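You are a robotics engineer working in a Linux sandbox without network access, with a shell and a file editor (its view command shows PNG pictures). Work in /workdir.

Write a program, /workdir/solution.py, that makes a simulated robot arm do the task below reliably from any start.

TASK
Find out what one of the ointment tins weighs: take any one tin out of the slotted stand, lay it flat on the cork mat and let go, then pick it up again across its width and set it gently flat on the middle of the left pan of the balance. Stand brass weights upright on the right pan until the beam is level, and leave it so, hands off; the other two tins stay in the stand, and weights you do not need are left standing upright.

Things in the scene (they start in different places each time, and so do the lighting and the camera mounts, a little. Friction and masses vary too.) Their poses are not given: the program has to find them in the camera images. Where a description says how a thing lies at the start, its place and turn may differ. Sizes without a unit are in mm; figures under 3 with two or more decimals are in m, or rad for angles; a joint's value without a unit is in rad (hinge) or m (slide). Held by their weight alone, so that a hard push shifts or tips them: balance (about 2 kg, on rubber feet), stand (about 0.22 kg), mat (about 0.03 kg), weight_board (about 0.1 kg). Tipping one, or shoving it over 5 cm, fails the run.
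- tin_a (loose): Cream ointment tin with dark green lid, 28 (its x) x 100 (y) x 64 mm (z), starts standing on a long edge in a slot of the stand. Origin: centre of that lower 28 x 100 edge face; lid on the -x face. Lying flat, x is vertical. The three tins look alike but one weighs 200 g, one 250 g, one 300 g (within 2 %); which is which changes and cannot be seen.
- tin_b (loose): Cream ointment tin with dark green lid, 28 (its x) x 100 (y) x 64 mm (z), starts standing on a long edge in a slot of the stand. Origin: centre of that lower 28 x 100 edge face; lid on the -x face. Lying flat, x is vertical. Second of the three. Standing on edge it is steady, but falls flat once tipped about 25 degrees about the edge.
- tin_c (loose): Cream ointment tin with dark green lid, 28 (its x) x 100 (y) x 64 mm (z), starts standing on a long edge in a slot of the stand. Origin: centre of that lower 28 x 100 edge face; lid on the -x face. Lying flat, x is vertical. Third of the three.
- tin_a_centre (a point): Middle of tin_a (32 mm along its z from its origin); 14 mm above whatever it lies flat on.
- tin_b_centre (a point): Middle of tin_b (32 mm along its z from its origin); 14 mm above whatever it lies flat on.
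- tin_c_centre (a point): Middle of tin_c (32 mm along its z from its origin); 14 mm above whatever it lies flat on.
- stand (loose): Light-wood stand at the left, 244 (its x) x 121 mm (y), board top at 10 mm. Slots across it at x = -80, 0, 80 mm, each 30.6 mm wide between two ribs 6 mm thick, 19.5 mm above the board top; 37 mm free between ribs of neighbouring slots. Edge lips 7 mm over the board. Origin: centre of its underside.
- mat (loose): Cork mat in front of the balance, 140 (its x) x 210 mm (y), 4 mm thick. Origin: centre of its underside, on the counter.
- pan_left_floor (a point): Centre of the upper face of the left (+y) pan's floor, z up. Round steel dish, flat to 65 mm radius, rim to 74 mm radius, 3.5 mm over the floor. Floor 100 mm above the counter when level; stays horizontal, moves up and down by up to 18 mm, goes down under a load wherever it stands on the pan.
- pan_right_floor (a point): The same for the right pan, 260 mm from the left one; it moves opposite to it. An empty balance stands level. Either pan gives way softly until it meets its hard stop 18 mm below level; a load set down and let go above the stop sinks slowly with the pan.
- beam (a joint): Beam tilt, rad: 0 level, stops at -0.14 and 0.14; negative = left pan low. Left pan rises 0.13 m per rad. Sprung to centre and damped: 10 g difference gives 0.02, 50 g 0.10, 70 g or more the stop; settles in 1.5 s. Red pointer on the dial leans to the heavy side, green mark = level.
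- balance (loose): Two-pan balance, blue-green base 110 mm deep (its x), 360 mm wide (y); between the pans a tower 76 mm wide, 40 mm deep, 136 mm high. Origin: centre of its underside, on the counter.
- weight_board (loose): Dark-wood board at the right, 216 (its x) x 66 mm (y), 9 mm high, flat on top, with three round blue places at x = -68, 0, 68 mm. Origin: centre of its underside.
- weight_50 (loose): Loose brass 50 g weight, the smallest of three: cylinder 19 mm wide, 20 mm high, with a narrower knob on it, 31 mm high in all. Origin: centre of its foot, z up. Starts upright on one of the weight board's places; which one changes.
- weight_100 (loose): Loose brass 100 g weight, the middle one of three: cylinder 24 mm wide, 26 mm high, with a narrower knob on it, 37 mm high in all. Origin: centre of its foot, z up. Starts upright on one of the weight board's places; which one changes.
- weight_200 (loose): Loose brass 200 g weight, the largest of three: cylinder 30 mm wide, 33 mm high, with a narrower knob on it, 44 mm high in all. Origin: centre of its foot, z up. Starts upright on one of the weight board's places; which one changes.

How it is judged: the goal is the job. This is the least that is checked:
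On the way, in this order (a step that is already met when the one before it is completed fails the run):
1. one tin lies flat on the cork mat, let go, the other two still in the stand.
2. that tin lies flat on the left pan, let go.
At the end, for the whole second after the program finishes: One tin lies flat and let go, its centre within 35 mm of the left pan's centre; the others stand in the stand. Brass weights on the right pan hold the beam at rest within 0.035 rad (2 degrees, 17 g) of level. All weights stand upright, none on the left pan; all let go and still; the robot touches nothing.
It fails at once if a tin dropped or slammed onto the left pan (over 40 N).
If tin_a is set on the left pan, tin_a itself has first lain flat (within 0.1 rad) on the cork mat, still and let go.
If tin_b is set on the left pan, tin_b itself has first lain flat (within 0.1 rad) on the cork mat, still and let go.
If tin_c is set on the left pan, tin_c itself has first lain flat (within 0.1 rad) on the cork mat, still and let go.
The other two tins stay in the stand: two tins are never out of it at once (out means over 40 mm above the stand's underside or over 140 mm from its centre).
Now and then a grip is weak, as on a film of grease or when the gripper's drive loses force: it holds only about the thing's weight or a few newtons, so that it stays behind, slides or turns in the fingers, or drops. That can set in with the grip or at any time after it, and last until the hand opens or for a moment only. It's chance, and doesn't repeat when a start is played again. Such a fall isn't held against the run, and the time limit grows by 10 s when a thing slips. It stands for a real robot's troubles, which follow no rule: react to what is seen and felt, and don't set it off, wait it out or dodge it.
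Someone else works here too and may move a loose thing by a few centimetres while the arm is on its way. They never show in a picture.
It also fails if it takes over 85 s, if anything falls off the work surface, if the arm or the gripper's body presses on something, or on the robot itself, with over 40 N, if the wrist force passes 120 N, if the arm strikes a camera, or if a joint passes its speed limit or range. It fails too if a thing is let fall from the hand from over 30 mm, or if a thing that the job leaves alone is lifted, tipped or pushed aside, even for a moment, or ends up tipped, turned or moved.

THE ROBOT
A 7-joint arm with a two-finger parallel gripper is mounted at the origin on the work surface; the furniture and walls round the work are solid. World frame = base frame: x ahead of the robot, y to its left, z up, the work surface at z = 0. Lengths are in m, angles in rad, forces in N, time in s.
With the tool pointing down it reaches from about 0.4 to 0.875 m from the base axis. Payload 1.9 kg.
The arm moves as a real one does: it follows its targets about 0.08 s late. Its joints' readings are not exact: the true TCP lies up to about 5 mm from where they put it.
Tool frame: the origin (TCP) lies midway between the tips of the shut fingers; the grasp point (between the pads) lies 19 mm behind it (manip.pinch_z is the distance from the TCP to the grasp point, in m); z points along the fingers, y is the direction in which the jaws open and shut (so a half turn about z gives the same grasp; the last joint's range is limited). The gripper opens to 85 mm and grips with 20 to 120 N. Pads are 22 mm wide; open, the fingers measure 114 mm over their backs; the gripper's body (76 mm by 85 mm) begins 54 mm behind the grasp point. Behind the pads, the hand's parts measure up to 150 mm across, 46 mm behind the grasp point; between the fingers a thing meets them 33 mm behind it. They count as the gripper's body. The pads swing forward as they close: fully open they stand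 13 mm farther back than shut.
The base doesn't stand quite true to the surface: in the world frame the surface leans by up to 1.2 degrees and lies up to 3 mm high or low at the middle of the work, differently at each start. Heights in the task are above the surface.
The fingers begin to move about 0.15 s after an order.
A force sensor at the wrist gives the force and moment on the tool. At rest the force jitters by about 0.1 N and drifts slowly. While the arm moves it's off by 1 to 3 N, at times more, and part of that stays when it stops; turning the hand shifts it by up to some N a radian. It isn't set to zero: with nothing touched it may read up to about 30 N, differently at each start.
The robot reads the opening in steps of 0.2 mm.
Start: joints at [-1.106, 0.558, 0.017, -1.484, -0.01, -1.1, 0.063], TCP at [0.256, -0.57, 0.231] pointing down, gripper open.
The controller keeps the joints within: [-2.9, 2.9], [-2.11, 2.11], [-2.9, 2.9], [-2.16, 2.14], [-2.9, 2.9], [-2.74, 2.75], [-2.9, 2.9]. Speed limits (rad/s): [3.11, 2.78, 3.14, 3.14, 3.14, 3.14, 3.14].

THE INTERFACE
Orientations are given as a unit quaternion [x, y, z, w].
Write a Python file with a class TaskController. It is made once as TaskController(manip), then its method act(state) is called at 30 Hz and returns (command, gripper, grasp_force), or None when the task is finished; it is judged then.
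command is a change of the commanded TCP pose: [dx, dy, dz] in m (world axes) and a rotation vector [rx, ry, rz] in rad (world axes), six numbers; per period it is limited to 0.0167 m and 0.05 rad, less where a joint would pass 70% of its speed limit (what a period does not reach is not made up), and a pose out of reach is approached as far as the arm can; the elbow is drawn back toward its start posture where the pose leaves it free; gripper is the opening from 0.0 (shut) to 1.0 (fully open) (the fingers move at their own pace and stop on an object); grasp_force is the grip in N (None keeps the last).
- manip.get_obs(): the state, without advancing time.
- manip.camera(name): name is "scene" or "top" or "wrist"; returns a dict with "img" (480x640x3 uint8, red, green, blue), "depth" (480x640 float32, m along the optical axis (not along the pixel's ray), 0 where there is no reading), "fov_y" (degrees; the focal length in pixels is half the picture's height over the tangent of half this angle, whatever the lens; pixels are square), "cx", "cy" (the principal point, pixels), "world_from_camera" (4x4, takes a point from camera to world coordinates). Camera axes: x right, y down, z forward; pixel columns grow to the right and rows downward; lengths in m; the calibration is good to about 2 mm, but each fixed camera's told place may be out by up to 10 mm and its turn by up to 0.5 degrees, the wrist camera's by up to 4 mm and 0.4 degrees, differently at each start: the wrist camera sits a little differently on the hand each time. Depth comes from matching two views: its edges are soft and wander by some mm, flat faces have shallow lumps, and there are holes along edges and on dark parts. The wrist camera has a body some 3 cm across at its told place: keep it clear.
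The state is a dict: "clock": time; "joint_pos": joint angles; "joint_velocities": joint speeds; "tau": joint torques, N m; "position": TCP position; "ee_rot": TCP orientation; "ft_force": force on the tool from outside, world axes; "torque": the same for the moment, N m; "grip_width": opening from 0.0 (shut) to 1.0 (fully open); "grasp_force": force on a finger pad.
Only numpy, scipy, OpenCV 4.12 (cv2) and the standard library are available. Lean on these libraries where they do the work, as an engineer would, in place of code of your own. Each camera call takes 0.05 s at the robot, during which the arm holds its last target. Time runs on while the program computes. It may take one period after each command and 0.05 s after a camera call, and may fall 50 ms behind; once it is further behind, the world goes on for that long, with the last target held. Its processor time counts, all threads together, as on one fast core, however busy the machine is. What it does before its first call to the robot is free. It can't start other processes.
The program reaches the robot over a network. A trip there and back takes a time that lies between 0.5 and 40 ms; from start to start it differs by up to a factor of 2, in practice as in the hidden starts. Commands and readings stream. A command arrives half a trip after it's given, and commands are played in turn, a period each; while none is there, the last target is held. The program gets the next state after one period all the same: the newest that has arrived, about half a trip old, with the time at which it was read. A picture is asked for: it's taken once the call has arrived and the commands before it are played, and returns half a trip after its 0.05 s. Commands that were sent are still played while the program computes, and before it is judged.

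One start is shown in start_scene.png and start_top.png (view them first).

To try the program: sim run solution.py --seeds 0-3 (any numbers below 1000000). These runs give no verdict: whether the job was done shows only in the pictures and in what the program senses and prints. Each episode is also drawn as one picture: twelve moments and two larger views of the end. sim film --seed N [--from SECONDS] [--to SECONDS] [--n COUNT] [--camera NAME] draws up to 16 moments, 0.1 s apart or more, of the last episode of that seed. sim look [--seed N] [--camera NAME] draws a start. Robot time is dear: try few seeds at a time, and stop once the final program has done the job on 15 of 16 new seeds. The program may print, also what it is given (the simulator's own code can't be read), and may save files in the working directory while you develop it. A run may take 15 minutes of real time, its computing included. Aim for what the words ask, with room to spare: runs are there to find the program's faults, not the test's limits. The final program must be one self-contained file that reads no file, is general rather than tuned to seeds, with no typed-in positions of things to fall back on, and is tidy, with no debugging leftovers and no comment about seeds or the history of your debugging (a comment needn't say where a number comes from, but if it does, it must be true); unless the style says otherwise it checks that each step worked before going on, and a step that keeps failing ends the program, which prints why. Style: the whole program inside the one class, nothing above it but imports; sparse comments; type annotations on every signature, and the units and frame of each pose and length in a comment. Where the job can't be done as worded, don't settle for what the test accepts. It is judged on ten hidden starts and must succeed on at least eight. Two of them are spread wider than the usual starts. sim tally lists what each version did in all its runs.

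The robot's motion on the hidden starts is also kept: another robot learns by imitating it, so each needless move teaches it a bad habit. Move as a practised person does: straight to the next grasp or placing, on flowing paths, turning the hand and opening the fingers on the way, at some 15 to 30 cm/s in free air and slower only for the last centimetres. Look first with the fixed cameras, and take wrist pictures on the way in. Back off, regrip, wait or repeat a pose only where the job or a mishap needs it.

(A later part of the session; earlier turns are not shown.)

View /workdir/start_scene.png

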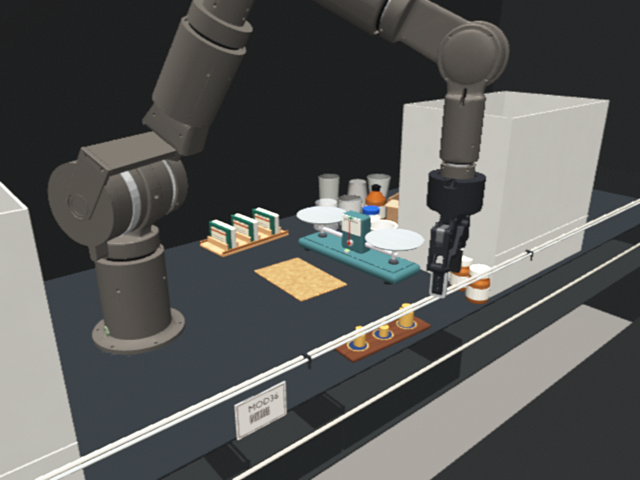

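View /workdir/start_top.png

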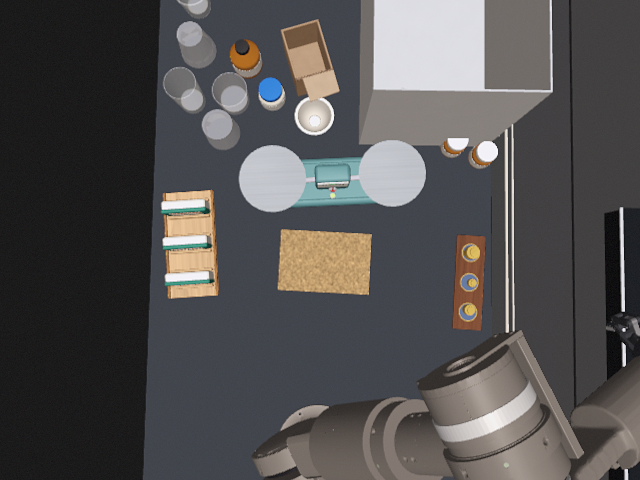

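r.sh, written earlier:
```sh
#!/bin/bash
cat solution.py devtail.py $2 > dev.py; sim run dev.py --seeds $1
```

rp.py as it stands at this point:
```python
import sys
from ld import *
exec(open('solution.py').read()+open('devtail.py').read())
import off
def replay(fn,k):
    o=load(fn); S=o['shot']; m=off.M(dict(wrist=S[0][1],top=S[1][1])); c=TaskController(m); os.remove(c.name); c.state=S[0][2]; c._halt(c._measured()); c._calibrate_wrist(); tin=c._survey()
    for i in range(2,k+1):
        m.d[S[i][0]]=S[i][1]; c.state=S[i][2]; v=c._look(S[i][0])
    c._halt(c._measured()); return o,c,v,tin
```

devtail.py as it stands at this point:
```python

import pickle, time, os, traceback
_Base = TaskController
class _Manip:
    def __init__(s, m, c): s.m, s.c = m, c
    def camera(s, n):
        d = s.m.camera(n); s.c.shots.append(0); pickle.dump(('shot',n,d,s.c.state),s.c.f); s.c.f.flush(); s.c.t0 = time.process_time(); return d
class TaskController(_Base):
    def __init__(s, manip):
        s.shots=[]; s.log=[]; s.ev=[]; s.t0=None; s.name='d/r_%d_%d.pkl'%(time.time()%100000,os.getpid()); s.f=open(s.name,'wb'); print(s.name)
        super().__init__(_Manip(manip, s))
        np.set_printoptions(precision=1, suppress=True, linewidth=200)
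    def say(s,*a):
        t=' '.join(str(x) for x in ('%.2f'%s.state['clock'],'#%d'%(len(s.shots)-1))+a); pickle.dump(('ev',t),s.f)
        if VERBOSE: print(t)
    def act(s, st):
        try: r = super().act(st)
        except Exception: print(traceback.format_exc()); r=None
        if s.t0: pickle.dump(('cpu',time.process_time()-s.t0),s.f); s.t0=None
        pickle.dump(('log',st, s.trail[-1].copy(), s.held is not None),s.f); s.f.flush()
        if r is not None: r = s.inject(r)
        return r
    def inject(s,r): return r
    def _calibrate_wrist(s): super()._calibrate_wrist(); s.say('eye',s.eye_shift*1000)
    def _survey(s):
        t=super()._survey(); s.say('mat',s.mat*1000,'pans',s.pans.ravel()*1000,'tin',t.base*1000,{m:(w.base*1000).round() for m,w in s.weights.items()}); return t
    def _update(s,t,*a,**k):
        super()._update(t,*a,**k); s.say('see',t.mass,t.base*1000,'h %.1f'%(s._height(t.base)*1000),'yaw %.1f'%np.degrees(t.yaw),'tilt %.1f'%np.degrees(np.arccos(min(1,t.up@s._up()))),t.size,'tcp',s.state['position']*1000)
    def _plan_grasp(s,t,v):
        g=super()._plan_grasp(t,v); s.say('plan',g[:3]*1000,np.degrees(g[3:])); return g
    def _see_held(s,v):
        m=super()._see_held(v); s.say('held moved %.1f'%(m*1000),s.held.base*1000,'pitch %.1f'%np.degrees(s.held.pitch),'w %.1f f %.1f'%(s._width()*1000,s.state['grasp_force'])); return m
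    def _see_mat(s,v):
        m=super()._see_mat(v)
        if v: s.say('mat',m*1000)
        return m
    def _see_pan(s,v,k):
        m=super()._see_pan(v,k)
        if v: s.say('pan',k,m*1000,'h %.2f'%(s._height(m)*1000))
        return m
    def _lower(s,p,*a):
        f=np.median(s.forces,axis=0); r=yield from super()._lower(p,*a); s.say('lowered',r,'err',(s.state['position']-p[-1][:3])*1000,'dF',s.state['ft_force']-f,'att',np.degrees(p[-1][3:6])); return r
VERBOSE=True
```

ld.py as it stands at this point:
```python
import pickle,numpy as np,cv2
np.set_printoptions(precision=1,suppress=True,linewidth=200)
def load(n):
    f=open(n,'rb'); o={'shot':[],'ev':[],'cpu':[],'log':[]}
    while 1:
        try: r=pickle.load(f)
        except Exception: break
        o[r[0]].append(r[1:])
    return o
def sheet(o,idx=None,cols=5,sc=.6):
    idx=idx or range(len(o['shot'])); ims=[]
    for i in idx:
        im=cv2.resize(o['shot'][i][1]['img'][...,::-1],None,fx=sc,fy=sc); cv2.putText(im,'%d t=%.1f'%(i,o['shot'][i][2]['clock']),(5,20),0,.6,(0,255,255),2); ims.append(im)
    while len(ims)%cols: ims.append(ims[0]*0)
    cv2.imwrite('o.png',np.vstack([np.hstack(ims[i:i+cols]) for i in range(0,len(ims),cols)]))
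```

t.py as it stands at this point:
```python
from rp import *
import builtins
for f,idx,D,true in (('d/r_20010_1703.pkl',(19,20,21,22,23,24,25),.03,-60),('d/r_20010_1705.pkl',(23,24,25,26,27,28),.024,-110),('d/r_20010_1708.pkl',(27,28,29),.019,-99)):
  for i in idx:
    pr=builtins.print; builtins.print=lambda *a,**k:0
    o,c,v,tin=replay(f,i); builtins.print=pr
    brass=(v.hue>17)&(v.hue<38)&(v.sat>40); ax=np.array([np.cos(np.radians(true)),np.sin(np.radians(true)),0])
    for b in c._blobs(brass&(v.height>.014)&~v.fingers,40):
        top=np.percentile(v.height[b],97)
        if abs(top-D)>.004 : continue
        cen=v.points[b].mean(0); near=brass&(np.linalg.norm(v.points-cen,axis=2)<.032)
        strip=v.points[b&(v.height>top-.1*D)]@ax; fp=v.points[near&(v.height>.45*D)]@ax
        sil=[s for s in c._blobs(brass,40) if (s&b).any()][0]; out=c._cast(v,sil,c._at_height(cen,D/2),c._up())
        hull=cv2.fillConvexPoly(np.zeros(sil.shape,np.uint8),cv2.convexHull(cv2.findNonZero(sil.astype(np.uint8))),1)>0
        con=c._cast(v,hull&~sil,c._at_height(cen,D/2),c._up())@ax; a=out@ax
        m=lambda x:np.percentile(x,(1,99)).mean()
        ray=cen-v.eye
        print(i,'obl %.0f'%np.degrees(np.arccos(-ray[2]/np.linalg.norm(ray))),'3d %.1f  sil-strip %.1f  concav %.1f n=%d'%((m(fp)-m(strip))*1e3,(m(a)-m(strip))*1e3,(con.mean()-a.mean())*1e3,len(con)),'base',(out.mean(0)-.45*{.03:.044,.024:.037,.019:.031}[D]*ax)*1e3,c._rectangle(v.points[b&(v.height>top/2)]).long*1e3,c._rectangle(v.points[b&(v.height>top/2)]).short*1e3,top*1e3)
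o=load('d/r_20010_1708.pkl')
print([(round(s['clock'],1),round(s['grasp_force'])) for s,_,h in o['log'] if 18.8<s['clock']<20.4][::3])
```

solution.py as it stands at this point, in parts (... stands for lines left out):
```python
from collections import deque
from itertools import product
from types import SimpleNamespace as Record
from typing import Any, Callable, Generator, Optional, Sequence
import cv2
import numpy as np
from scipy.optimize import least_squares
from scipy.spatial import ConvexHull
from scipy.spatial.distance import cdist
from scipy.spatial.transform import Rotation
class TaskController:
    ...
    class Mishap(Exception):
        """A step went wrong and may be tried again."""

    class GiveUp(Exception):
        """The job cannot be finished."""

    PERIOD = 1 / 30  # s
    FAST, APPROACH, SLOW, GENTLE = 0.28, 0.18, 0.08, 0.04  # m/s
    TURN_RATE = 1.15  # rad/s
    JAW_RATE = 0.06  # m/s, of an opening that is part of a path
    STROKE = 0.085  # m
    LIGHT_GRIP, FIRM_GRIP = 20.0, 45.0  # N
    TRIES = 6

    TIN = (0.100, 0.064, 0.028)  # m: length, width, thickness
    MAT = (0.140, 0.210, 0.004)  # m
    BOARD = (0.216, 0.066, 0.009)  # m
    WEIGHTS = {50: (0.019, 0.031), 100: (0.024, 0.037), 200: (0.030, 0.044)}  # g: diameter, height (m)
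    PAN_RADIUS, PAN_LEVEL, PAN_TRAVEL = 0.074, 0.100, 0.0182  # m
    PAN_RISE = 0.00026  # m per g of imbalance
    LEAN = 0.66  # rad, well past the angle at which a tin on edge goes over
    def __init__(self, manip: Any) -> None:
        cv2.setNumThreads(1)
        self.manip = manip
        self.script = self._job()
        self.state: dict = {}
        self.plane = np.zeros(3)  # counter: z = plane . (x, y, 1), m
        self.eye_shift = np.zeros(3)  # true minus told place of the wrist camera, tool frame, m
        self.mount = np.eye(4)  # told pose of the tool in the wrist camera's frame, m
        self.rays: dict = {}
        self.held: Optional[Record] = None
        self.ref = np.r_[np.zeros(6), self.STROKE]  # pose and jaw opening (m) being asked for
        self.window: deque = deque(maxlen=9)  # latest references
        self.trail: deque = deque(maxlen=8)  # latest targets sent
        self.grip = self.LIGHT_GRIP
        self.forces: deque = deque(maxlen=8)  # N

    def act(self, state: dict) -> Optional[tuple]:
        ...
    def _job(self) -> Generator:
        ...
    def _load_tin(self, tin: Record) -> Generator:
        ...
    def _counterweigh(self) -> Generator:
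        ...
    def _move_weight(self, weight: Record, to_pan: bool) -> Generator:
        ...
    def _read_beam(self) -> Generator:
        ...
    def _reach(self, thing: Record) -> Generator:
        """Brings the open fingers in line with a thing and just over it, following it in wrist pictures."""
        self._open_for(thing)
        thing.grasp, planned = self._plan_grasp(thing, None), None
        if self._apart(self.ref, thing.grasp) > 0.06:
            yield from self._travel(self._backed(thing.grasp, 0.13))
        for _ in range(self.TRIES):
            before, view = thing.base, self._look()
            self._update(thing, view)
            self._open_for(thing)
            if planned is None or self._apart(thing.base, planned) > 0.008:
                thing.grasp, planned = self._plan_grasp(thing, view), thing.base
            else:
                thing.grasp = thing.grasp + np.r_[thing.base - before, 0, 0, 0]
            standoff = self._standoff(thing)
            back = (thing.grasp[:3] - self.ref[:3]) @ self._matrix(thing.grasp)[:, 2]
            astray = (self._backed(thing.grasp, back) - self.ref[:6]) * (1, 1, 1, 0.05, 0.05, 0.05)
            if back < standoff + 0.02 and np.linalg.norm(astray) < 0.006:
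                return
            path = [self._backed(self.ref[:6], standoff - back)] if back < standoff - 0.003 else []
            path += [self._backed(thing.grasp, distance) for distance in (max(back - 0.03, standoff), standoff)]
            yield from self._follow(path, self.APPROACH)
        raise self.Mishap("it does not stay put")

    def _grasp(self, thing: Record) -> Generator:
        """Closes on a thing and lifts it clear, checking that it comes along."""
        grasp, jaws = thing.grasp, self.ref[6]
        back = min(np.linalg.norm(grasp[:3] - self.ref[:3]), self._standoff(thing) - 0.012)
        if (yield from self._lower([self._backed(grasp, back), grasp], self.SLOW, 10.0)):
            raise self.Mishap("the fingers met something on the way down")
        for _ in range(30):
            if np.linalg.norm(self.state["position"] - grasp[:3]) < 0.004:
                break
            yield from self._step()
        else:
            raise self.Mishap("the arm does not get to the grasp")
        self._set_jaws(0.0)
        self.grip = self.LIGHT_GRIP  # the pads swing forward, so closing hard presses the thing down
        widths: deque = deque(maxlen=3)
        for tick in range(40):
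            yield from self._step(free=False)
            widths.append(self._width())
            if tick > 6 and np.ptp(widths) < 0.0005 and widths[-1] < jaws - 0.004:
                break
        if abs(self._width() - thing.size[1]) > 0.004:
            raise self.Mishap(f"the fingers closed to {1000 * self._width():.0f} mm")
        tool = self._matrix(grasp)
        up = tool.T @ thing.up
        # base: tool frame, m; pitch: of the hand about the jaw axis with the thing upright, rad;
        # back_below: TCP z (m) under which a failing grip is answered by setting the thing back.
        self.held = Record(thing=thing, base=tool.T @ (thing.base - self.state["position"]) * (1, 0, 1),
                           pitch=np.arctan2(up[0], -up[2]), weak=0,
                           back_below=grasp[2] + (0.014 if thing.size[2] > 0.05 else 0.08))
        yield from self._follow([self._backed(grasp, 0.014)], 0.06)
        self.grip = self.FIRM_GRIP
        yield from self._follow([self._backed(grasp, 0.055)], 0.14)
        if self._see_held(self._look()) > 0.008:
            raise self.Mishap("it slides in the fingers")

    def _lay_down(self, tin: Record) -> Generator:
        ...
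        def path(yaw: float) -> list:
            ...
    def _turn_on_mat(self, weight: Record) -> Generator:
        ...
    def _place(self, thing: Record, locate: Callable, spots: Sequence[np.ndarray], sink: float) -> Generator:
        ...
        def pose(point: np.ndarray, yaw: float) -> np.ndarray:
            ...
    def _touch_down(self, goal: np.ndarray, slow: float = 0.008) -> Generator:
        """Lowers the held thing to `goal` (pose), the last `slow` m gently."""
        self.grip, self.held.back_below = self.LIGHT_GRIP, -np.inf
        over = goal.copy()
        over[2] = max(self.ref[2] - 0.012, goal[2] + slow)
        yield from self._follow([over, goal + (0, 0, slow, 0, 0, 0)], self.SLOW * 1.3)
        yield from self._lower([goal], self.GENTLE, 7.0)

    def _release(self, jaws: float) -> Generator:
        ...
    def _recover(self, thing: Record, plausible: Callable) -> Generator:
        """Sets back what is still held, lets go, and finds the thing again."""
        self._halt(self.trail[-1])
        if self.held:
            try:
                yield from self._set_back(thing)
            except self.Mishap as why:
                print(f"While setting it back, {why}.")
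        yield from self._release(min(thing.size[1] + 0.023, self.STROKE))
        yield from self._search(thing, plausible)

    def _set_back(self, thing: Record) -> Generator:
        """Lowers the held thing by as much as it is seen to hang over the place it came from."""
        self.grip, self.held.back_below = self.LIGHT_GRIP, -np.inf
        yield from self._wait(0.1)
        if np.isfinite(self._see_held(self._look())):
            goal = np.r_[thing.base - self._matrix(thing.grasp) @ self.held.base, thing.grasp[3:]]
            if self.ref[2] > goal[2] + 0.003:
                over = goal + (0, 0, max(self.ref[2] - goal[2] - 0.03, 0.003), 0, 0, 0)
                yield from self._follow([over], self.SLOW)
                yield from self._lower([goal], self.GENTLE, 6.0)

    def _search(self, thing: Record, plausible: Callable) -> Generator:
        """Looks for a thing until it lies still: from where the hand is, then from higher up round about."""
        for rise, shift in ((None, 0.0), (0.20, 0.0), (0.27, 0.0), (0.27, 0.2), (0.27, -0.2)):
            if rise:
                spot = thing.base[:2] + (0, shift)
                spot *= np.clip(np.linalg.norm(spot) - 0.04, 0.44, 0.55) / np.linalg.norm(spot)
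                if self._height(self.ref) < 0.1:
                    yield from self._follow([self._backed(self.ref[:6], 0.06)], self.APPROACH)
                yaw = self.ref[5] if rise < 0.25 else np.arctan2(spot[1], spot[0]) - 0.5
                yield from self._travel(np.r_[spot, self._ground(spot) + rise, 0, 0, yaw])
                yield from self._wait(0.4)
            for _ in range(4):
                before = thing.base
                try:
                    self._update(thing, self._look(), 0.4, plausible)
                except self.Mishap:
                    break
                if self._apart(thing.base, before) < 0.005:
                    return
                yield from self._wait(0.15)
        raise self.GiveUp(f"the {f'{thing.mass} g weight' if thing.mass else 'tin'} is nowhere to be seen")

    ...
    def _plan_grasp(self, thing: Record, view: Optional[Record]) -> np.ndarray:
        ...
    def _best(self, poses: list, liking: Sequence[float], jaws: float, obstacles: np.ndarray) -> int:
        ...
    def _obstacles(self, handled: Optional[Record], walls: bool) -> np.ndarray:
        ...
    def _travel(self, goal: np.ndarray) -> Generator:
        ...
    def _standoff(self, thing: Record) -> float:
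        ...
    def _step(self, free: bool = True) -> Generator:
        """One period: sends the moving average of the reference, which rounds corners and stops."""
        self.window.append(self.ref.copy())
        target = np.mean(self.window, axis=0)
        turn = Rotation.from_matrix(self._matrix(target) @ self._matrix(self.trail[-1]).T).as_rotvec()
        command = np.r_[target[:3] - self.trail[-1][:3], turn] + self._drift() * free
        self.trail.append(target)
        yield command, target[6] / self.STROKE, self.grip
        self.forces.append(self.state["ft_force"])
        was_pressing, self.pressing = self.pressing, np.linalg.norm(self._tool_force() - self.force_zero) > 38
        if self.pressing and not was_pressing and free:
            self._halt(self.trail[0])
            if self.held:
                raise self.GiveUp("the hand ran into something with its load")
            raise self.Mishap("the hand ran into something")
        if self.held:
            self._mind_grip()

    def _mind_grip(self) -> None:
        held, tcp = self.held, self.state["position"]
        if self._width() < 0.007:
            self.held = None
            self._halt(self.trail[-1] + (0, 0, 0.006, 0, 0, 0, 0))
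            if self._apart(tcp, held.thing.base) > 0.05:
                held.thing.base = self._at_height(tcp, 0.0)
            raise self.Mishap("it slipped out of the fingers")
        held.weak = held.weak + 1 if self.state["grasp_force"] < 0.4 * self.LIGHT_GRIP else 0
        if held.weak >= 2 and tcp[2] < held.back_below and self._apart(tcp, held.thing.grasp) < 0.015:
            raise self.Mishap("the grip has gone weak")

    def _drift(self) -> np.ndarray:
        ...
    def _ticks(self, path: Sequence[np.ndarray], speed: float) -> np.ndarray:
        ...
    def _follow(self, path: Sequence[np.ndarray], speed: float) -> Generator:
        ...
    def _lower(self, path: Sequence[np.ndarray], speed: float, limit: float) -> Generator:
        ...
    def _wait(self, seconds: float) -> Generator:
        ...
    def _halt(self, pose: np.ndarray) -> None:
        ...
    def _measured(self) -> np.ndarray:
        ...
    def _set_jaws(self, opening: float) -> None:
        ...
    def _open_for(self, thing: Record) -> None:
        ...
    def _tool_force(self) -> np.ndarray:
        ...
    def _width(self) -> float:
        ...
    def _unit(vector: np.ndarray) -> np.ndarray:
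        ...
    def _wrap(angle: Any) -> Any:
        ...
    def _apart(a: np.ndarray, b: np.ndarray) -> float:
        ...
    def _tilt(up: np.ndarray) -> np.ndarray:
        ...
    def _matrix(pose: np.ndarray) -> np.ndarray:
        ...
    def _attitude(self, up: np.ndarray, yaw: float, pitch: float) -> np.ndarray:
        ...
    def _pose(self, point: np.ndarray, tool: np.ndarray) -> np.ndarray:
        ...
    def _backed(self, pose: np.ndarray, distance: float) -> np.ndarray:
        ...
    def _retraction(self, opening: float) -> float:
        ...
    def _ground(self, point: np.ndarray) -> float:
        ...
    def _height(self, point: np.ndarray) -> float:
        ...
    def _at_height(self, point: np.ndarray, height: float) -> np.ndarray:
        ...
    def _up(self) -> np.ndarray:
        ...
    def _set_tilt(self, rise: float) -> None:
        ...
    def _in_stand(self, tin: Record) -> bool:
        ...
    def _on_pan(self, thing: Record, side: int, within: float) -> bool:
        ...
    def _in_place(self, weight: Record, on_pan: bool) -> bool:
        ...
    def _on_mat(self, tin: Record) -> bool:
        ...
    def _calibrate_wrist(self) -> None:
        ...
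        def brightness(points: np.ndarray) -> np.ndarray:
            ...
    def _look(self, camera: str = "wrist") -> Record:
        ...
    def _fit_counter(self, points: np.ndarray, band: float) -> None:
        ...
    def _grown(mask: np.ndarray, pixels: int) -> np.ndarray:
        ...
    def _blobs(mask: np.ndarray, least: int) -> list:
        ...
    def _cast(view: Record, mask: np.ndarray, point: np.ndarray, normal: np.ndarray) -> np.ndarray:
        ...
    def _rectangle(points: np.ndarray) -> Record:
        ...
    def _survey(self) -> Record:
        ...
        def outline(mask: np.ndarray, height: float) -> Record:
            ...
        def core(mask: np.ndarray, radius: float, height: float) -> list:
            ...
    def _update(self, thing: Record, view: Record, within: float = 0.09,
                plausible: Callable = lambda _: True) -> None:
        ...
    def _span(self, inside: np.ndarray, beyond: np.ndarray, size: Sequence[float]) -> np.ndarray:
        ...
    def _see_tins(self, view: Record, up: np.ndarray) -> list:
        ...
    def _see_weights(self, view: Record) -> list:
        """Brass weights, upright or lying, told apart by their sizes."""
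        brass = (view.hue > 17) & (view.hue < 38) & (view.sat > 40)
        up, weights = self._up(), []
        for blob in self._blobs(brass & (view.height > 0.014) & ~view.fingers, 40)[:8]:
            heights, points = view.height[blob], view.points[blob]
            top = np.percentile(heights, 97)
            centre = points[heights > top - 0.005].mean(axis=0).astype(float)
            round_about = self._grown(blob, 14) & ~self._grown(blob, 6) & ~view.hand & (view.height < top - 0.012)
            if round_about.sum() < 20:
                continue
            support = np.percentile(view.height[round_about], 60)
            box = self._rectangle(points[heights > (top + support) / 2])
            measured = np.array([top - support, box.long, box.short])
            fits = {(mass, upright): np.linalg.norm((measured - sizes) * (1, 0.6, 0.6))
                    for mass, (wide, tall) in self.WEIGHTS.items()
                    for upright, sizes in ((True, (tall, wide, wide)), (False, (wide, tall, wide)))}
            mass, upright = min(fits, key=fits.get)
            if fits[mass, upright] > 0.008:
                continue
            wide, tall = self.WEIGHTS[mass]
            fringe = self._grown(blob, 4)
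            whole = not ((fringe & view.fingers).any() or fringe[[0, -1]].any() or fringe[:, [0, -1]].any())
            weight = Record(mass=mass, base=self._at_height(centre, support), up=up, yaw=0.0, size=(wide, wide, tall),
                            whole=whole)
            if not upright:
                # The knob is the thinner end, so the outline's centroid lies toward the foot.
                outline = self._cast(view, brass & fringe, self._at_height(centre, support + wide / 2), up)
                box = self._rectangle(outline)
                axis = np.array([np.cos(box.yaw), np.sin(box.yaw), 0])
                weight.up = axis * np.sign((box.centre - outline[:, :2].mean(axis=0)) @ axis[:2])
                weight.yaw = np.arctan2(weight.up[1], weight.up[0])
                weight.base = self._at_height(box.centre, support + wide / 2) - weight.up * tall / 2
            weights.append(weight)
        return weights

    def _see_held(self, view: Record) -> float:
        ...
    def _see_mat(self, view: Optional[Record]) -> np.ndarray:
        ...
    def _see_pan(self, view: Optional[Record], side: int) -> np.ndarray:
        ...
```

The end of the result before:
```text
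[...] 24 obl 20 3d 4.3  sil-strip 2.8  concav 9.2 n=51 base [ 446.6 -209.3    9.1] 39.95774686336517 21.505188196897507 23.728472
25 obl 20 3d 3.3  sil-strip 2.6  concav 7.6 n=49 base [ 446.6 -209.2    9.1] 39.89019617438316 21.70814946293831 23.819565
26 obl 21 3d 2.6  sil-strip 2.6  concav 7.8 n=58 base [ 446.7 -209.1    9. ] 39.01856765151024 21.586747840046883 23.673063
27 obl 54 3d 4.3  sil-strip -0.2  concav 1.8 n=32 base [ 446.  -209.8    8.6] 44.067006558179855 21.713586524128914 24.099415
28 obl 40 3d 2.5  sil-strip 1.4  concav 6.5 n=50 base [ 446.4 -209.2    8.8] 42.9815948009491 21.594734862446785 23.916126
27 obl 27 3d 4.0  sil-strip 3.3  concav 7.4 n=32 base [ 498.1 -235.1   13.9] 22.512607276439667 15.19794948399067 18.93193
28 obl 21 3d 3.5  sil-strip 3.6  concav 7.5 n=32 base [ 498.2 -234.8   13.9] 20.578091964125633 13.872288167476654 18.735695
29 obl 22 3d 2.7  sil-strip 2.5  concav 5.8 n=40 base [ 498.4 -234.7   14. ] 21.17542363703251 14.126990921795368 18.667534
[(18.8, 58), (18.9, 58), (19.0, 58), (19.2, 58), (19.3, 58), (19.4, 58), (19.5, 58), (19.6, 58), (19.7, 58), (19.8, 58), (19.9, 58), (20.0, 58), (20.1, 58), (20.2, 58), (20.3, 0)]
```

```bash
cd /workdir; python3 - <<'E'
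exec(open('ed.py').read())
rep("LIGHT_GRIP, FIRM_GRIP = 20.0, 45.0  # N","GRIP = 25.0  # N; moderate, as the pads swing forward and press a thing down when they close")
rep("        self.grip = self.LIGHT_GRIP\n","")
rep("        self.grip = self.LIGHT_GRIP  # the pads swing forward, so closing hard presses the thing down\n","")
rep("self.grip, self.held.back_below = self.LIGHT_GRIP, -np.inf","self.held.back_below = -np.inf",2)
rep("        self.grip = self.FIRM_GRIP\n","")
rep("self.STROKE, self.grip","self.STROKE, self.GRIP")
rep("0.4 * self.LIGHT_GRIP","0.35 * self.GRIP")
rep("(0.014 if thing.size[2] > 0.05 else 0.08)","(0.007 if self._in_stand(thing) else 0.08)")
rep('''        if held.weak >= 2 and tcp[2] < held.back_below and self._apart(tcp, held.thing.grasp) < 0.015:
''','''        if held.weak >= 2 and tcp[2] < held.back_below and self._apart(tcp, held.thing.grasp) < 0.015:
            self._halt(self._measured())
''')
rep('''        target = np.mean(self.window, axis=0)
''','''        target = np.mean(self.window, axis=0)
        target[:6] += (self.trail[-1] - target)[:6] * max(1 - 0.016 / (np.linalg.norm((self.trail[-1] - target)[:3]) + 1e-9), 0)
''')
block("        target = np.mean(self.window","        turn = Rot",'''        target, last = np.mean(self.window, axis=0), self.trail[-1]
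        target[:6] = last[:6] + (target - last)[:6] * self.STRIDE / max(np.linalg.norm((target - last)[:3]), self.STRIDE)
''')
rep("self._matrix(self.trail[-1]).T","self._matrix(last).T")
rep("target[:3] - self.trail[-1][:3]","target[:3] - last[:3]")
rep("    TURN_RATE =","    STRIDE = 0.015  # m, the most asked of one period\n    TURN_RATE =")
rep('''        self._halt(self.trail[-1])
        if self.held:
            try:''','''        if self.held:
            try:''')
rep('''> 0.008:
            raise self.Mishap("it slides''','''> 0.008:
            self._halt(self.trail[-1])
            raise self.Mishap("it slides''')
block("        if np.isfinite(self._see_held","    def _search",'''        if np.isinf(self._see_held(self._look())):
            return
        goal = np.r_[thing.base - self._matrix(thing.grasp) @ self.held.base, thing.grasp[3:]]
        gap = self.ref[2] - goal[2]
        if self._in_stand(thing) and gap > 0.016:
            # Clear of the ribs, the tin is safer on the mat than aimed at its narrow slot.
            yield from self._follow([self._backed(self.ref[:6], max(0.05 - gap, 0))], self.APPROACH)
            yield from self._lay_down(thing)
        elif gap > 0.003:
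            yield from self._touch_down(goal)

''')
rep("self._apart(thing.base, planned) > 0.008:\n                thing.grasp, planned = self._plan_grasp(thing, view), thing.base",
    "self._apart(thing.base, planned.base) > 0.008 \\\n                    or abs(np.sin(thing.yaw - planned.yaw)) > 0.06:\n                thing.grasp, planned = self._plan_grasp(thing, view), Record(base=thing.base, yaw=thing.yaw)")
block("            box = self._rectangle(points[heights > (top","            mass, upright = min",'''            bulk = view.points[brass & self._grown(blob, 8) & (view.height > 0.45 * top + 0.55 * support)]
            box = self._rectangle(bulk)
            measured = np.array([top - support, box.long, box.short])
            fits = {(mass, upright): np.linalg.norm(np.clip(measured - sizes, -0.015, 0.015) * (1, 0.3, 0.6))
                    for mass, (wide, tall) in self.WEIGHTS.items()
                    for upright, sizes in ((True, (tall, wide, wide)), (False, (wide, tall, wide)))}
''')
block("                # The knob is the thinner","            weights.append(weight)",'''                # The knob is what sticks out beyond the ridge along the cylinder's top.
                body = brass & self._grown(blob, 10) & ~(view.height < support + 0.002)
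                outline = self._cast(view, body, self._at_height(centre, support + wide / 2), up)
                heading = self._rectangle(outline).yaw
                axis = np.array([np.cos(heading), np.sin(heading), 0])
                bulk_mid, ridge_mid = (np.percentile(p @ axis, (1, 99)).mean()
                                       for p in (bulk, points[heights > top - 0.1 * wide]))
                weight.up = axis if bulk_mid > ridge_mid else -axis
                weight.yaw = np.arctan2(weight.up[1], weight.up[0])
                weight.base = outline.mean(axis=0) - 0.45 * tall * weight.up
''')
save()
s=open('devtail.py').read()
s=s.replace("pickle.dump(('shot',n,d,s.c.state),s.c.f); s.c.f.flush();","fn=s.c.name+'.%d'%len(s.c.shots); pickle.dump((n,d,s.c.state),open(fn,'wb')); pickle.dump(('shotf',fn),s.c.f);")
open('devtail.py','w').write(s)
s=open('ld.py').read()
s=s.replace("        o[r[0]].append","        if r[0]=='shotf': r=('shot',)+pickle.load(open(r[1],'rb'))\n        o[r[0]].append")
open('ld.py','w').write(s)
E
cat > t.py <<'E'
from rp import *
import builtins
for f,idx in (('d/r_20010_1703.pkl',(16,19,20,23,25)),('d/r_20010_1705.pkl',(20,23,24,27,28)),('d/r_20010_1708.pkl',(18,22,27,28,29))):
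  for i in idx:
    pr=builtins.print; builtins.print=lambda *a,**k:0
    o,c,v,tin=replay(f,i); builtins.print=pr
    print(i,[(w.mass,(w.base*1e3).round().tolist(),round(np.degrees(w.yaw)),w.whole) for w in c._see_weights(v)])
E
python3 t.py; df -h /workdir | tail -1; ./r.sh 0,1,2,4 inj.py | grep -v -e ' lowered False' -e 'drawn' -e eye -e ' pan ' -e ' mat ' | cut -c1-150
```

```text
16 [(200, [495.0, -333.0, 9.0], 0, True), (100, [427.0, -329.0, 9.0], 0, True), (50, [565.0, -327.0, 10.0], 0, True)]
19 [(200, [477.0, -202.0, 16.0], -59, True), (50, [429.0, -322.0, 8.0], 0, False)]
20 [(200, [478.0, -202.0, 16.0], -58, True), (100, [428.0, -326.0, 8.0], 0, False)]
23 [(200, [479.0, -201.0, 17.0], -60, True), (100, [427.0, -326.0, 8.0], 0, False)]
25 [(200, [476.0, -201.0, 16.0], -60, True), (50, [561.0, -325.0, 9.0], 0, False)]
20 [(100, [423.0, -300.0, 5.0], 0, True), (50, [565.0, -308.0, 6.0], 0, True)]
23 [(100, [447.0, -210.0, 9.0], -111, True), (50, [565.0, -308.0, 6.0], 0, True)]
24 [(100, [447.0, -209.0, 9.0], -110, True), (50, [565.0, -308.0, 6.0], 0, True)]
27 [(100, [446.0, -210.0, 9.0], -111, True)]
28 [(100, [446.0, -209.0, 9.0], -109, True)]
18 [(200, [415.0, -309.0, 14.0], 0, False), (100, [481.0, -314.0, 14.0], 0, False)]
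22 [(200, [580.0, -145.0, 117.0], 0, True)]
27 [(100, [481.0, -310.0, 14.0], 0, True), (50, [498.0, -235.0, 14.0], -98, True)]
28 [(100, [481.0, -310.0, 14.0], 0, True), (50, [498.0, -234.0, 14.0], -98, True)]
29 [(100, [481.0, -310.0, 14.0], 0, True), (50, [498.0, -234.0, 14.0], -98, True)]
/dev/vda        252G  3.3G   78G   4% /
seed 0: ran (44.71 s)
  peaks (forces smoothed over 0.04 s; joint_speed as a share of its limit): {'wrist_N': 19.38, 'joint_speed': 0.54}
  printed:
    d/r_20179_1853.pkl
    0.00 #1 MODE {200: ((0.47, -0.19), 0.016, -45, -60), 'edge': ((0.43, 0.16), 0.012, 35, 40)}
    0.00 #1 plan [396.7 273.5  57.9] [ 0.6 -0.  92.2]
    3.30 #2 see 0 [385.8 275.1  16.2] h 9.1 yaw 92.5 tilt 0.0 (0.1, 0.028, 0.064) tcp [382.6 198.3 192.6]
    3.30 #2 plan [385.9 274.6  49.3] [ 0.9  0.1 92.5]
    3.92 #3 see 0 [385.5 278.1  15.9] h 9.1 yaw 93.2 tilt 0.0 (0.1, 0.028, 0.064) tcp [389.  280.8 145.1]
    5.98 #4 held moved 0.8 [ 0.9  0.  34.2] pitch 0.1 w 27.5 f 24.9
    Tin: STAGED drop.
    9.38 #5 see 0 [460.  131.8   8.6] h 3.6 yaw 43.4 tilt 0.0 (0.1, 0.064, 0.028) tcp [457.5 130.4 116.1]
    9.61 #6 see 0 [459.3 132.1   8.7] h 3.6 yaw 44.6 tilt 0.0 (0.1, 0.064, 0.028) tcp [451.2 140.9 127.4]
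    9.61 #6 plan [459.3 132.1   9.1] [ 1.1 -0.1 44.6]
    9.61 #7 see 0 [459.  132.8   8.6] h 3.5 yaw 45.1 tilt 0.0 (0.1, 0.064, 0.028) tcp [451.2 140.9 127.4]
    9.61 #7 plan [459.  132.8   9. ] [ 1.  -0.  45.1]
    10.26 #8 see 0 [459.  132.2   8.6] h 3.5 yaw 45.1 tilt 0.0 (0.1, 0.064, 0.028) tcp [458.7 132.6 103. ]
    12.28 #9 held moved 1.2 [-0.9  0.   2. ] pitch 0.1 w 63.5 f 28.4
    13.01 #10 held moved 0.2 [-0.4  0.   2. ] pitch 0.1 w 63.5 f 28.4
    14.61 #10 plan [412.3  18.3   9.2] [-7.3  8.1 45.2]
    14.61 #11 see 0 [414.3  19.5   7.6] h 4.1 yaw 44.5 tilt 0.0 (0.1, 0.064, 0.028) tcp [406.   16.7  38.7]
    14.61 #11 plan [413.4  18.6   9.3] [-7.2  8.1 44.6]
    14.91 #12 see 0 [414.5  19.9   7.7] h 4.2 yaw 44.5 tilt 0.0 (0.1, 0.064, 0.028) tcp [410.2  18.3  69.2]
    16.90 #13 held moved 0.6 [1.4 0.  2.8] pitch -11.5 w 63.1 f 28.2
    18.06 #14 held moved 0.1 [1.4 0.  2.9] pitch -11.5 w 63.1 f 28.2
    19.98 #15 see 0 [619.7 105.2  87.2] h 82.2 yaw 44.6 tilt 0.0 (0.1, 0.064, 0.028) tcp [620.  105.5 127.4]
    19.98 #15 plan [ 488.5 -329.3   22.8] [  0.6  -0.  -97.4]
    22.25 #16 see 200 [ 494.8 -332.5    9.4] h 9.1 yaw 0.0 tilt 0.0 (0.03, 0.03, 0.044) tcp [ 503.4 -276.1  158.6]
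    22.25 #16 plan [ 494.7 -332.5   14.3] [  0.6  -0.7 -97.4]
    22.82 #17 see 200 [ 493.8 -333.6    9.2] h 8.8 yaw 0.0 tilt 0.0 (0.03, 0.03, 0.044) tcp [ 497.2 -337.8  122.1]
    24.98 #18 held moved -0.4 [0.2 0.  4.4] pitch -0.2 w 29.0 f 27.4
    200 g weight: STAGED drop.
    29.00 #19 see 200 [ 479.3 -204.    16.4] h 15.1 yaw -58.9 tilt 89.6 (0.03, 0.03, 0.044) tcp [ 484.8 -209.3  108.3]
    29.23 #20 see 200 [ 479.4 -203.8   16.4] h 15.0 yaw -58.9 tilt 89.6 (0.03, 0.03, 0.044) tcp [ 482.1 -200.3  124.6]
    29.23 #20 plan [ 485.2 -213.4   17.7] [ 39.3  22.8 121.5]
    29.23 #21 see 200 [ 479.3 -203.8   16.5] h 15.0 yaw -59.1 tilt 89.6 (0.03, 0.03, 0.044) tcp [ 482.1 -200.3  124.6]
    29.23 #21 plan [ 485.1 -213.4   17.7] [ 39.3  22.7 -58.7]
    30.12 #22 see 200 [ 478.1 -203.8   16.1] h 15.0 yaw -58.9 tilt 89.6 (0.03, 0.03, 0.044) tcp [ 481.8 -220.2   73.7]
    31.98 #23 held moved -88.4 [-6.6  0.   9.8] pitch 44.6 w 28.4 f 25.9
    33.80 #24 held moved -0.4 [-6.6  0.   9.8] pitch 44.6 w 28.4 f 25.8
    35.46 #25 see 200 [ 574.2 -172.6  120.2] h 118.4 yaw 0.0 tilt 0.0 (0.03, 0.03, 0.044) tcp [ 567.9 -149.9  149.2]
    35.86 #26 plan [ 427.9 -326.6   13. ] [  0.8  -0.2 -97.4]
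    36.89 #27 see 100 [ 426.  -328.8    9.2] h 9.1 yaw 0.0 tilt 0.0 (0.024, 0.024, 0.037) tcp [ 461.4 -272.5  163.2]
    36.89 #27 plan [ 426.  -328.8   14.6] [  0.6  -0.6 -97.4]
    37.45 #28 see 100 [ 424.9 -329.5    9.2] h 8.9 yaw 0.0 tilt 0.0 (0.024, 0.024, 0.037) tcp [ 428.7 -335.4  114.2]
    39.51 #29 held moved 0.7 [0.6 0.  5.3] pitch -0.2 w 22.9 f 25.3
    40.90 #30 held moved 0.7 [0.6 0.  5.3] pitch -0.2 w 22.9 f 25.3
    42.90 #31 see 100 [ 583.8 -122.4  102.9] h 100.2 yaw 0.0 tilt 0.0 (0.024, 0.024, 0.037) tcp [ 578.4 -120.   148.2]
    The beam is level: the tin weighs 300 g.
seed 1: stopped at 30.60 s: the arm or the gripper's body pressed on something with over 40 N (gripper body on pan_right_c9) (30.6 s)
  peaks (forces smoothed over 0.04 s; joint_speed as a share of its limit): {'wrist_N': 37.54, 'joint_speed': 0.44}
  printed:
    d/r_20179_1856.pkl
    0.00 #1 MODE {200: ((0.49, -0.16), 0.016, -45, -10), 'weak': 0.004}
    0.00 #1 plan [397.8 278.4  42.7] [ 0.3  0.9 88.9]
    3.33 #2 see 0 [400.4 268.7  11.4] h 8.9 yaw 89.2 tilt 0.0 (0.1, 0.028, 0.064) tcp [385.9 204.2 180.2]
    3.33 #2 plan [400.9 268.7  44.5] [ 0.1  0.9 89.2]
    3.89 #3 see 0 [400.9 271.6  11. ] h 9.0 yaw 89.8 tilt 0.0 (0.1, 0.028, 0.064) tcp [404.6 277.5 140. ]
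    5.95 #4 held moved 1.0 [ 0.9  0.  34.2] pitch 0.0 w 27.5 f 3.0
    7.28 #5 held moved 0.0 [ 0.9  0.  34.2] pitch 0.0 w 27.5 f 3.0
    9.54 #5 plan [433.6  59.6   5.6] [ 0.   0.5 19.6]
    10.41 #5 plan [433.6  59.6   5.6] [ 0.   0.5 19.6]
    10.41 #6 see 0 [437.1  62.    5.3] h 4.0 yaw 18.8 tilt 0.0 (0.1, 0.064, 0.028) tcp [440.6  63.1  60.7]
    10.41 #6 plan [437.1  62.    5.8] [ 0.1  0.7 18.8]
    Tin: the grip has gone weak.
    12.54 #7 held moved 0.8 [-0.2  0.   0.9] pitch 0.0 w 63.1 f 3.0
    13.53 #8 see 0 [434.9  61.5   5. ] h 4.0 yaw 19.1 tilt 0.0 (0.1, 0.064, 0.028) tcp [435.6  61.1   6. ]
    13.53 #8 plan [434.9  61.5   5.4] [ 0.1  0.8 19.1]
    13.53 #9 see 0 [434.8  61.5   5. ] h 4.0 yaw 19.0 tilt 0.0 (0.1, 0.064, 0.028) tcp [435.6  61.1   6. ]
    13.53 #9 plan [434.8  61.5   5.5] [ 0.1  0.8 19. ]
    15.15 #10 held moved 0.1 [-2.2  0.   0.9] pitch 0.0 w 63.1 f 27.9
    16.28 #11 held moved 0.2 [-1.8  0.   1. ] pitch 0.0 w 63.1 f 28.0
    18.15 #12 see 0 [601.4 111.7  81.3] h 81.9 yaw 19.0 tilt 0.0 (0.1, 0.064, 0.028) tcp [598.3 109.9 118.9]
    18.15 #12 plan [ 499.6 -266.5    9.5] [  0.3   0.9 -83.8]
    19.81 #13 see 200 [ 512.  -272.8   10.1] h 9.0 yaw 0.0 tilt 0.0 (0.03, 0.03, 0.044) tcp [ 516.1 -204.1  147.2]
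    19.81 #13 plan [ 512.1 -272.8   15.1] [  0.    0.5 -83.8]
    20.30 #14 see 200 [ 511.6 -273.8   10. ] h 8.8 yaw 0.0 tilt 0.0 (0.03, 0.03, 0.044) tcp [ 506.6 -274.6  119.4]
    200 g weight: the grip has gone weak.
    22.39 #15 held moved 0.1 [-0.1 -0.   3.8] pitch -0.0 w 29.0 f 3.0
    24.73 #17 see 200 [ 512.6 -273.2   10.6] h 8.8 yaw 0.0 tilt 0.0 (0.03, 0.03, 0.044) tcp [ 477.6 -256.8  203.9]
    24.73 #17 plan [ 512.6 -273.2   15.6] [  -0.     0.4 -101.8]
    24.73 #18 see 200 [ 512.3 -273.    10.7] h 8.9 yaw 0.0 tilt 0.0 (0.03, 0.03, 0.044) tcp [ 477.6 -256.8  203.9]
    24.73 #18 plan [ 512.4 -273.    15.7] [ -0.    0.4 -83.8]
    25.74 #19 see 200 [ 511.6 -274.1    9.9] h 8.8 yaw 0.0 tilt 0.0 (0.03, 0.03, 0.044) tcp [ 517.8 -275.7  120.4]
    27.90 #20 held moved 0.8 [ 0.6 -0.   4.2] pitch -0.0 w 29.0 f 25.5
seed 2: ran (44.03 s)
  peaks (forces smoothed over 0.04 s; joint_speed as a share of its limit): {'wrist_N': 19.62, 'joint_speed': 0.46}; upsets: ['balance was moved 19 mm
  printed:
    d/r_20179_1858.pkl
    0.00 #1 MODE {100: ((0.45, -0.2), 0.014, -45, -110), 'edge': ((0.44, -0.13), 0.003, 0, -30)}
    0.00 #1 plan [424.6 317.   51.1] [ 0.9 -0.5 84.8]
    3.42 #2 see 0 [414.4 316.5  13.9] h 9.2 yaw 84.9 tilt 0.0 (0.1, 0.028, 0.064) tcp [409.2 245.3 187.3]
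    3.42 #2 plan [414.1 315.9  47. ] [ 1.  -0.6 84.9]
    3.99 #3 see 0 [414.1 319.8  13.7] h 9.3 yaw 85.4 tilt 0.0 (0.1, 0.028, 0.064) tcp [415.7 322.2 140.8]
    6.04 #4 held moved 0.3 [ 1.7  0.  33.7] pitch -0.0 w 27.5 f 25.1
    Tin: STAGED drop.
    9.65 #5 see 0 [ 441.9 -130.4   -2.6] h -0.8 yaw 150.6 tilt 0.0 (0.1, 0.028, 0.064) tcp [ 432.6 -128.5   82.8]
    9.65 #5 plan [ 441.6 -130.7   30.5] [  0.6  -0.5 -29.4]
    9.65 #6 see 0 [ 441.8 -130.5   -2.6] h -0.8 yaw 151.3 tilt 0.0 (0.1, 0.028, 0.064) tcp [ 432.6 -128.5   82.8]
    9.65 #6 plan [ 441.5 -130.9   30.5] [  0.6  -0.5 -28.7]
    10.11 #7 see 0 [ 441.9 -130.8   -2.5] h -0.8 yaw 152.0 tilt 0.0 (0.1, 0.028, 0.064) tcp [ 438.3 -130.6  116.2]
    12.16 #8 held moved 1.0 [-1.8  0.  33.7] pitch -0.0 w 27.6 f 25.5
    13.14 #9 held moved 0.3 [-1.3  0.  33.7] pitch -0.0 w 27.6 f 25.6
    15.36 #9 plan [424.9  35.7   5. ] [-0.9  4.9 15.2]
    16.23 #9 plan [424.9  35.7   5. ] [-0.9  4.9 15.2]
    16.23 #10 see 0 [426.7  40.    4.4] h 4.2 yaw 14.7 tilt 0.0 (0.1, 0.064, 0.028) tcp [434.8  36.4  60.7]
    16.23 #10 plan [426.1  39.8   5.4] [-0.7  5.  14.7]
    18.31 #11 held moved 0.8 [0.  0.  1.5] pitch -5.7 w 63.1 f 28.2
    19.36 #12 held moved 0.1 [0.  0.  1.6] pitch -5.7 w 63.1 f 28.3
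    21.24 #13 see 0 [626.3  73.9  84.4] h 82.3 yaw 15.4 tilt 0.0 (0.1, 0.064, 0.028) tcp [624.3  72.9 125.9]
    21.24 #13 plan [ 499.7 -300.9   13.3] [  0.9  -0.5 -95.8]
    23.02 #14 see 200 [ 501.8 -302.9    5.5] h 9.0 yaw 0.0 tilt 0.0 (0.03, 0.03, 0.044) tcp [ 511.2 -245.9  150.4]
    23.02 #14 plan [ 501.7 -303.    10.4] [  0.7  -0.5 -95.8]
    23.54 #15 see 200 [ 501.1 -303.5    5.3] h 8.9 yaw 0.0 tilt 0.0 (0.03, 0.03, 0.044) tcp [ 503.7 -309.7  115.2]
    25.68 #16 held moved -0.5 [-0.   0.   4.1] pitch 0.0 w 29.0 f 26.4
    26.77 #17 held moved -0.5 [-0.   0.   4.1] pitch 0.0 w 29.0 f 26.4
    28.34 #18 see 200 [ 584.6 -158.9  117.4] h 118.4 yaw 0.0 tilt 0.0 (0.03, 0.03, 0.044) tcp [ 579.7 -157.5  147.4]
    28.73 #19 plan [ 424.5 -301.1   10.2] [  0.7  -0.4 -95.8]
    29.60 #20 see 100 [ 423.7 -300.3    5. ] h 9.0 yaw 0.0 tilt 0.0 (0.024, 0.024, 0.037) tcp [ 474.1 -260.9  159.8]
    29.60 #20 plan [ 423.7 -300.4   10.4] [  0.7  -0.4 -95.8]
    30.15 #21 see 100 [ 423.7 -300.6    5. ] h 9.1 yaw 0.0 tilt 0.0 (0.024, 0.024, 0.037) tcp [ 423.4 -306.7  107.2]
    32.19 #22 held moved 0.5 [-0.1 -0.   5.5] pitch -0.1 w 22.9 f 25.3
    100 g weight: STAGED drop.
    35.17 #23 see 100 [ 446.7 -209.4    9.2] h 11.9 yaw -110.1 tilt 89.2 (0.024, 0.024, 0.037) tcp [ 449.1 -223.3  110. ]
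    35.39 #24 see 100 [ 446.6 -208.8    9.1] h 11.8 yaw -109.1 tilt 89.2 (0.024, 0.024, 0.037) tcp [ 453.  -212.7  124.1]
    35.39 #24 plan [ 442.8 -219.7   10.6] [  43.2  -15.2 -109.1]
    35.39 #25 see 100 [ 446.6 -208.6    9.2] h 11.9 yaw -109.1 tilt 89.2 (0.024, 0.024, 0.037) tcp [ 453.  -212.7  124.1]
    35.39 #25 plan [ 442.8 -219.5   10.7] [  43.3  -15.1 -109. ]
    36.32 #26 see 100 [ 446.1 -209.5    8.8] h 12.0 yaw -109.1 tilt 89.3 (0.024, 0.024, 0.037) tcp [ 430.6 -238.8   62.6]
    38.10 #27 held moved -0.6 [-6.7  0.  10.5] pitch 44.2 w 22.4 f 26.1
    40.32 #28 held moved -0.4 [-6.7  0.  10.5] pitch 44.2 w 22.4 f 26.1
    42.27 #29 see 100 [ 573.5 -211.7   98.4] h 100.7 yaw 0.0 tilt 0.0 (0.024, 0.024, 0.037) tcp [ 555.8 -220.7  148.2]
    The beam is level: the tin weighs 300 g.
seed 4: ran (53.33 s)
  peaks (forces smoothed over 0.04 s; joint_speed as a share of its limit): {'wrist_N': 17.71, 'joint_speed': 0.46}
  printed:
    d/r_20179_1857.pkl
    0.00 #1 MODE {50: ((0.5, -0.23), 0.012, -45, -100), 'flat': ((0.46, 0.1), 0.015, 10, 20), 'weak': 0.03}
    0.00 #1 plan [435.6 301.7  34.7] [-0.3  0.7 85.9]
    3.38 #2 see 0 [436.1 296.2  12.4] h 9.2 yaw 87.2 tilt 0.0 (0.1, 0.028, 0.064) tcp [421.2 230.8 172.4]
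    3.38 #2 plan [436.5 296.2  45.5] [-0.   0.6 87.2]
    3.86 #3 see 0 [436.3 300.2  12.2] h 9.2 yaw 87.3 tilt 0.0 (0.1, 0.028, 0.064) tcp [437.8 303.1 139.8]
    5.91 #4 held moved 0.8 [ 0.8  0.  33.5] pitch 0.1 w 27.6 f 24.8
    7.62 #5 held moved 0.0 [ 0.8  0.  33.5] pitch 0.1 w 27.6 f 3.0
    9.78 #5 plan [ 415.7 -100.5    9.2] [  0.9   5.7 -12.8]
    10.64 #5 plan [ 415.7 -100.5    9.2] [  0.9   5.7 -12.8]
    10.64 #6 see 0 [420.6 -98.6   8.4] h 4.1 yaw 166.2 tilt 0.0 (0.1, 0.064, 0.028) tcp [421.6 -98.8  61.5]
    10.64 #6 plan [420.  -98.5   9.5] [  1.3   6.  -13.8]
    12.72 #7 held moved 0.7 [-0.2  0.   0.6] pitch -5.7 w 63.1 f 28.1
    Tin: STAGED drop.
    15.54 #8 see 0 [460.4 100.2   3.4] h 0.2 yaw 21.8 tilt 0.0 (0.1, 0.064, 0.028) tcp [466.5  93.2  81.5]
    15.54 #8 plan [460.4 100.2   3.8] [ 0.   0.4 21.8]
    15.54 #9 see 0 [460.3 100.3   3.5] h 0.1 yaw 22.0 tilt 0.0 (0.1, 0.064, 0.028) tcp [466.5  93.2  81.5]
    15.54 #9 plan [460.9 100.5   4.5] [ 2.2 -4.9 22. ]
    16.17 #10 see 0 [459.6 100.4   3.6] h 0.2 yaw 23.8 tilt 0.0 (0.1, 0.064, 0.028) tcp [457.3  95.6  97.7]
    18.15 #11 held moved 0.9 [-2.4  0.   1.6] pitch 5.8 w 63.1 f 28.2
    19.23 #12 held moved 0.3 [-1.8  0.   1.7] pitch 5.8 w 63.1 f 28.2
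    20.95 #13 see 0 [620.1  86.1  84.4] h 82.3 yaw 22.3 tilt 0.0 (0.1, 0.064, 0.028) tcp [612.3  83.7 123.7]
    20.95 #13 plan [ 401.2 -301.8    7.9] [ -0.3   0.7 -96.7]
    22.87 #14 see 200 [ 416.4 -307.1   14.4] h 8.9 yaw 0.0 tilt 0.0 (0.03, 0.03, 0.044) tcp [ 433.2 -249.9  146.9]
    22.87 #14 plan [ 416.4 -307.    19.4] [ -0.2   0.2 -96.7]
    23.32 #15 see 200 [ 415.4 -307.6   14.6] h 9.0 yaw 0.0 tilt 0.0 (0.03, 0.03, 0.044) tcp [ 408.2 -307.   122.3]
    25.47 #16 held moved -0.2 [0.  0.  4.6] pitch -0.1 w 29.0 f 27.0
    200 g weight: the grip has gone weak.
    25.75 #17 held moved -0.2 [0.  0.  4.6] pitch -0.1 w 29.0 f 3.0
    27.00 #18 see 200 [ 415.2 -309.    14.5] h 9.0 yaw 0.0 tilt 0.0 (0.03, 0.03, 0.044) tcp [ 414.8 -307.6   19. ]
    27.00 #18 plan [ 415.2 -309.    19.4] [ -0.2   0.2 -96.7]
    27.00 #19 see 200 [ 415.2 -309.2   14.4] h 9.0 yaw 0.0 tilt 0.0 (0.03, 0.03, 0.044) tcp [ 414.8 -307.6   19. ]
    27.00 #19 plan [ 415.2 -309.2   19.3] [ -0.2   0.2 -96.7]
    28.57 #20 held moved 0.2 [-0.1 -0.   5.6] pitch 0.0 w 29.0 f 25.2
    29.75 #21 held moved 0.3 [-0.1 -0.   5.6] pitch 0.0 w 29.0 f 25.2
    31.37 #22 see 200 [ 579.9 -145.   117. ] h 113.6 yaw 0.0 tilt 0.0 (0.03, 0.03, 0.044) tcp [ 573.8 -144.5  151.9]
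    31.75 #23 plan [ 548.1 -328.2   20. ] [ -0.2   0.2 -96.7]
    32.53 #24 see 50 [ 549.8 -329.2   13.3] h 9.1 yaw 0.0 tilt 0.0 (0.019, 0.019, 0.031) tcp [ 557.  -264.3  169.5]
    32.53 #24 plan [ 549.8 -329.2   19. ] [ -0.1   0.2 -96.7]
    33.12 #25 see 50 [ 549.  -329.8   13.4] h 9.0 yaw 0.0 tilt 0.0 (0.019, 0.019, 0.031) tcp [ 554.9 -332.6  108.2]
    35.09 #26 held moved 0.2 [-0.1 -0.   5.5] pitch -0.0 w 17.6 f 25.2
    50 g weight: STAGED drop.
    38.91 #27 see 50 [ 497.9 -234.4   14. ] h 9.6 yaw -98.2 tilt 90.3 (0.019, 0.019, 0.031) tcp [ 502.4 -254.9  112. ]
    38.91 #27 plan [ 496.2 -246.3    9.7] [ -0.3   0.  -98.2]
    38.91 #28 see 50 [ 498.  -234.7   14. ] h 9.6 yaw -97.9 tilt 90.3 (0.019, 0.019, 0.031) tcp [ 502.4 -254.9  112. ]
    38.91 #28 plan [ 496.3 -246.6    9.6] [ -0.3   0.1 -97.9]
    39.61 #29 see 50 [ 498.  -233.9   13.9] h 9.6 yaw -98.7 tilt 90.2 (0.019, 0.019, 0.031) tcp [ 502.1 -248.1   89.6]
    41.42 #30 held moved -57.1 [-12.7   0.   -4.1] pitch 90.3 w 17.6 f 26.3
    44.31 #30 plan [ 455.  -121.8   18.4] [ 44.8  -0.6 -91. ]
    44.31 #31 see 50 [ 453.  -110.1   17.6] h 13.4 yaw -80.3 tilt 90.0 (0.019, 0.019, 0.031) tcp [ 447.6 -122.3   35.8]
    44.31 #31 plan [ 455.  -121.9   13.3] [ -0.1   0.2 -80.3]
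    44.62 #32 see 50 [ 454.6 -110.4   17.7] h 13.5 yaw -88.6 tilt 90.1 (0.019, 0.019, 0.031) tcp [ 452.4 -123.2   69. ]
    44.62 #32 plan [ 454.8 -122.1   19.4] [ 44.9   1.2 -88.7]
    45.47 #33 see 50 [ 454.7 -110.6   17.5] h 13.6 yaw -91.5 tilt 90.2 (0.019, 0.019, 0.031) tcp [ 452.1 -136.3   44.4]
    47.25 #34 held moved -1.1 [-7.2  0.  10.4] pitch 45.1 w 17.1 f 25.6
    49.57 #35 held moved -0.9 [-7.2  0.  10.4] pitch 45.1 w 17.1 f 25.6
    51.55 #36 see 50 [ 566.4 -196.5  103.4] h 100.2 yaw 0.0 tilt 0.0 (0.019, 0.019, 0.031) tcp [ 550.9 -207.1  147.3]
    The beam is level: the tin weighs 250 g.
4 run
```

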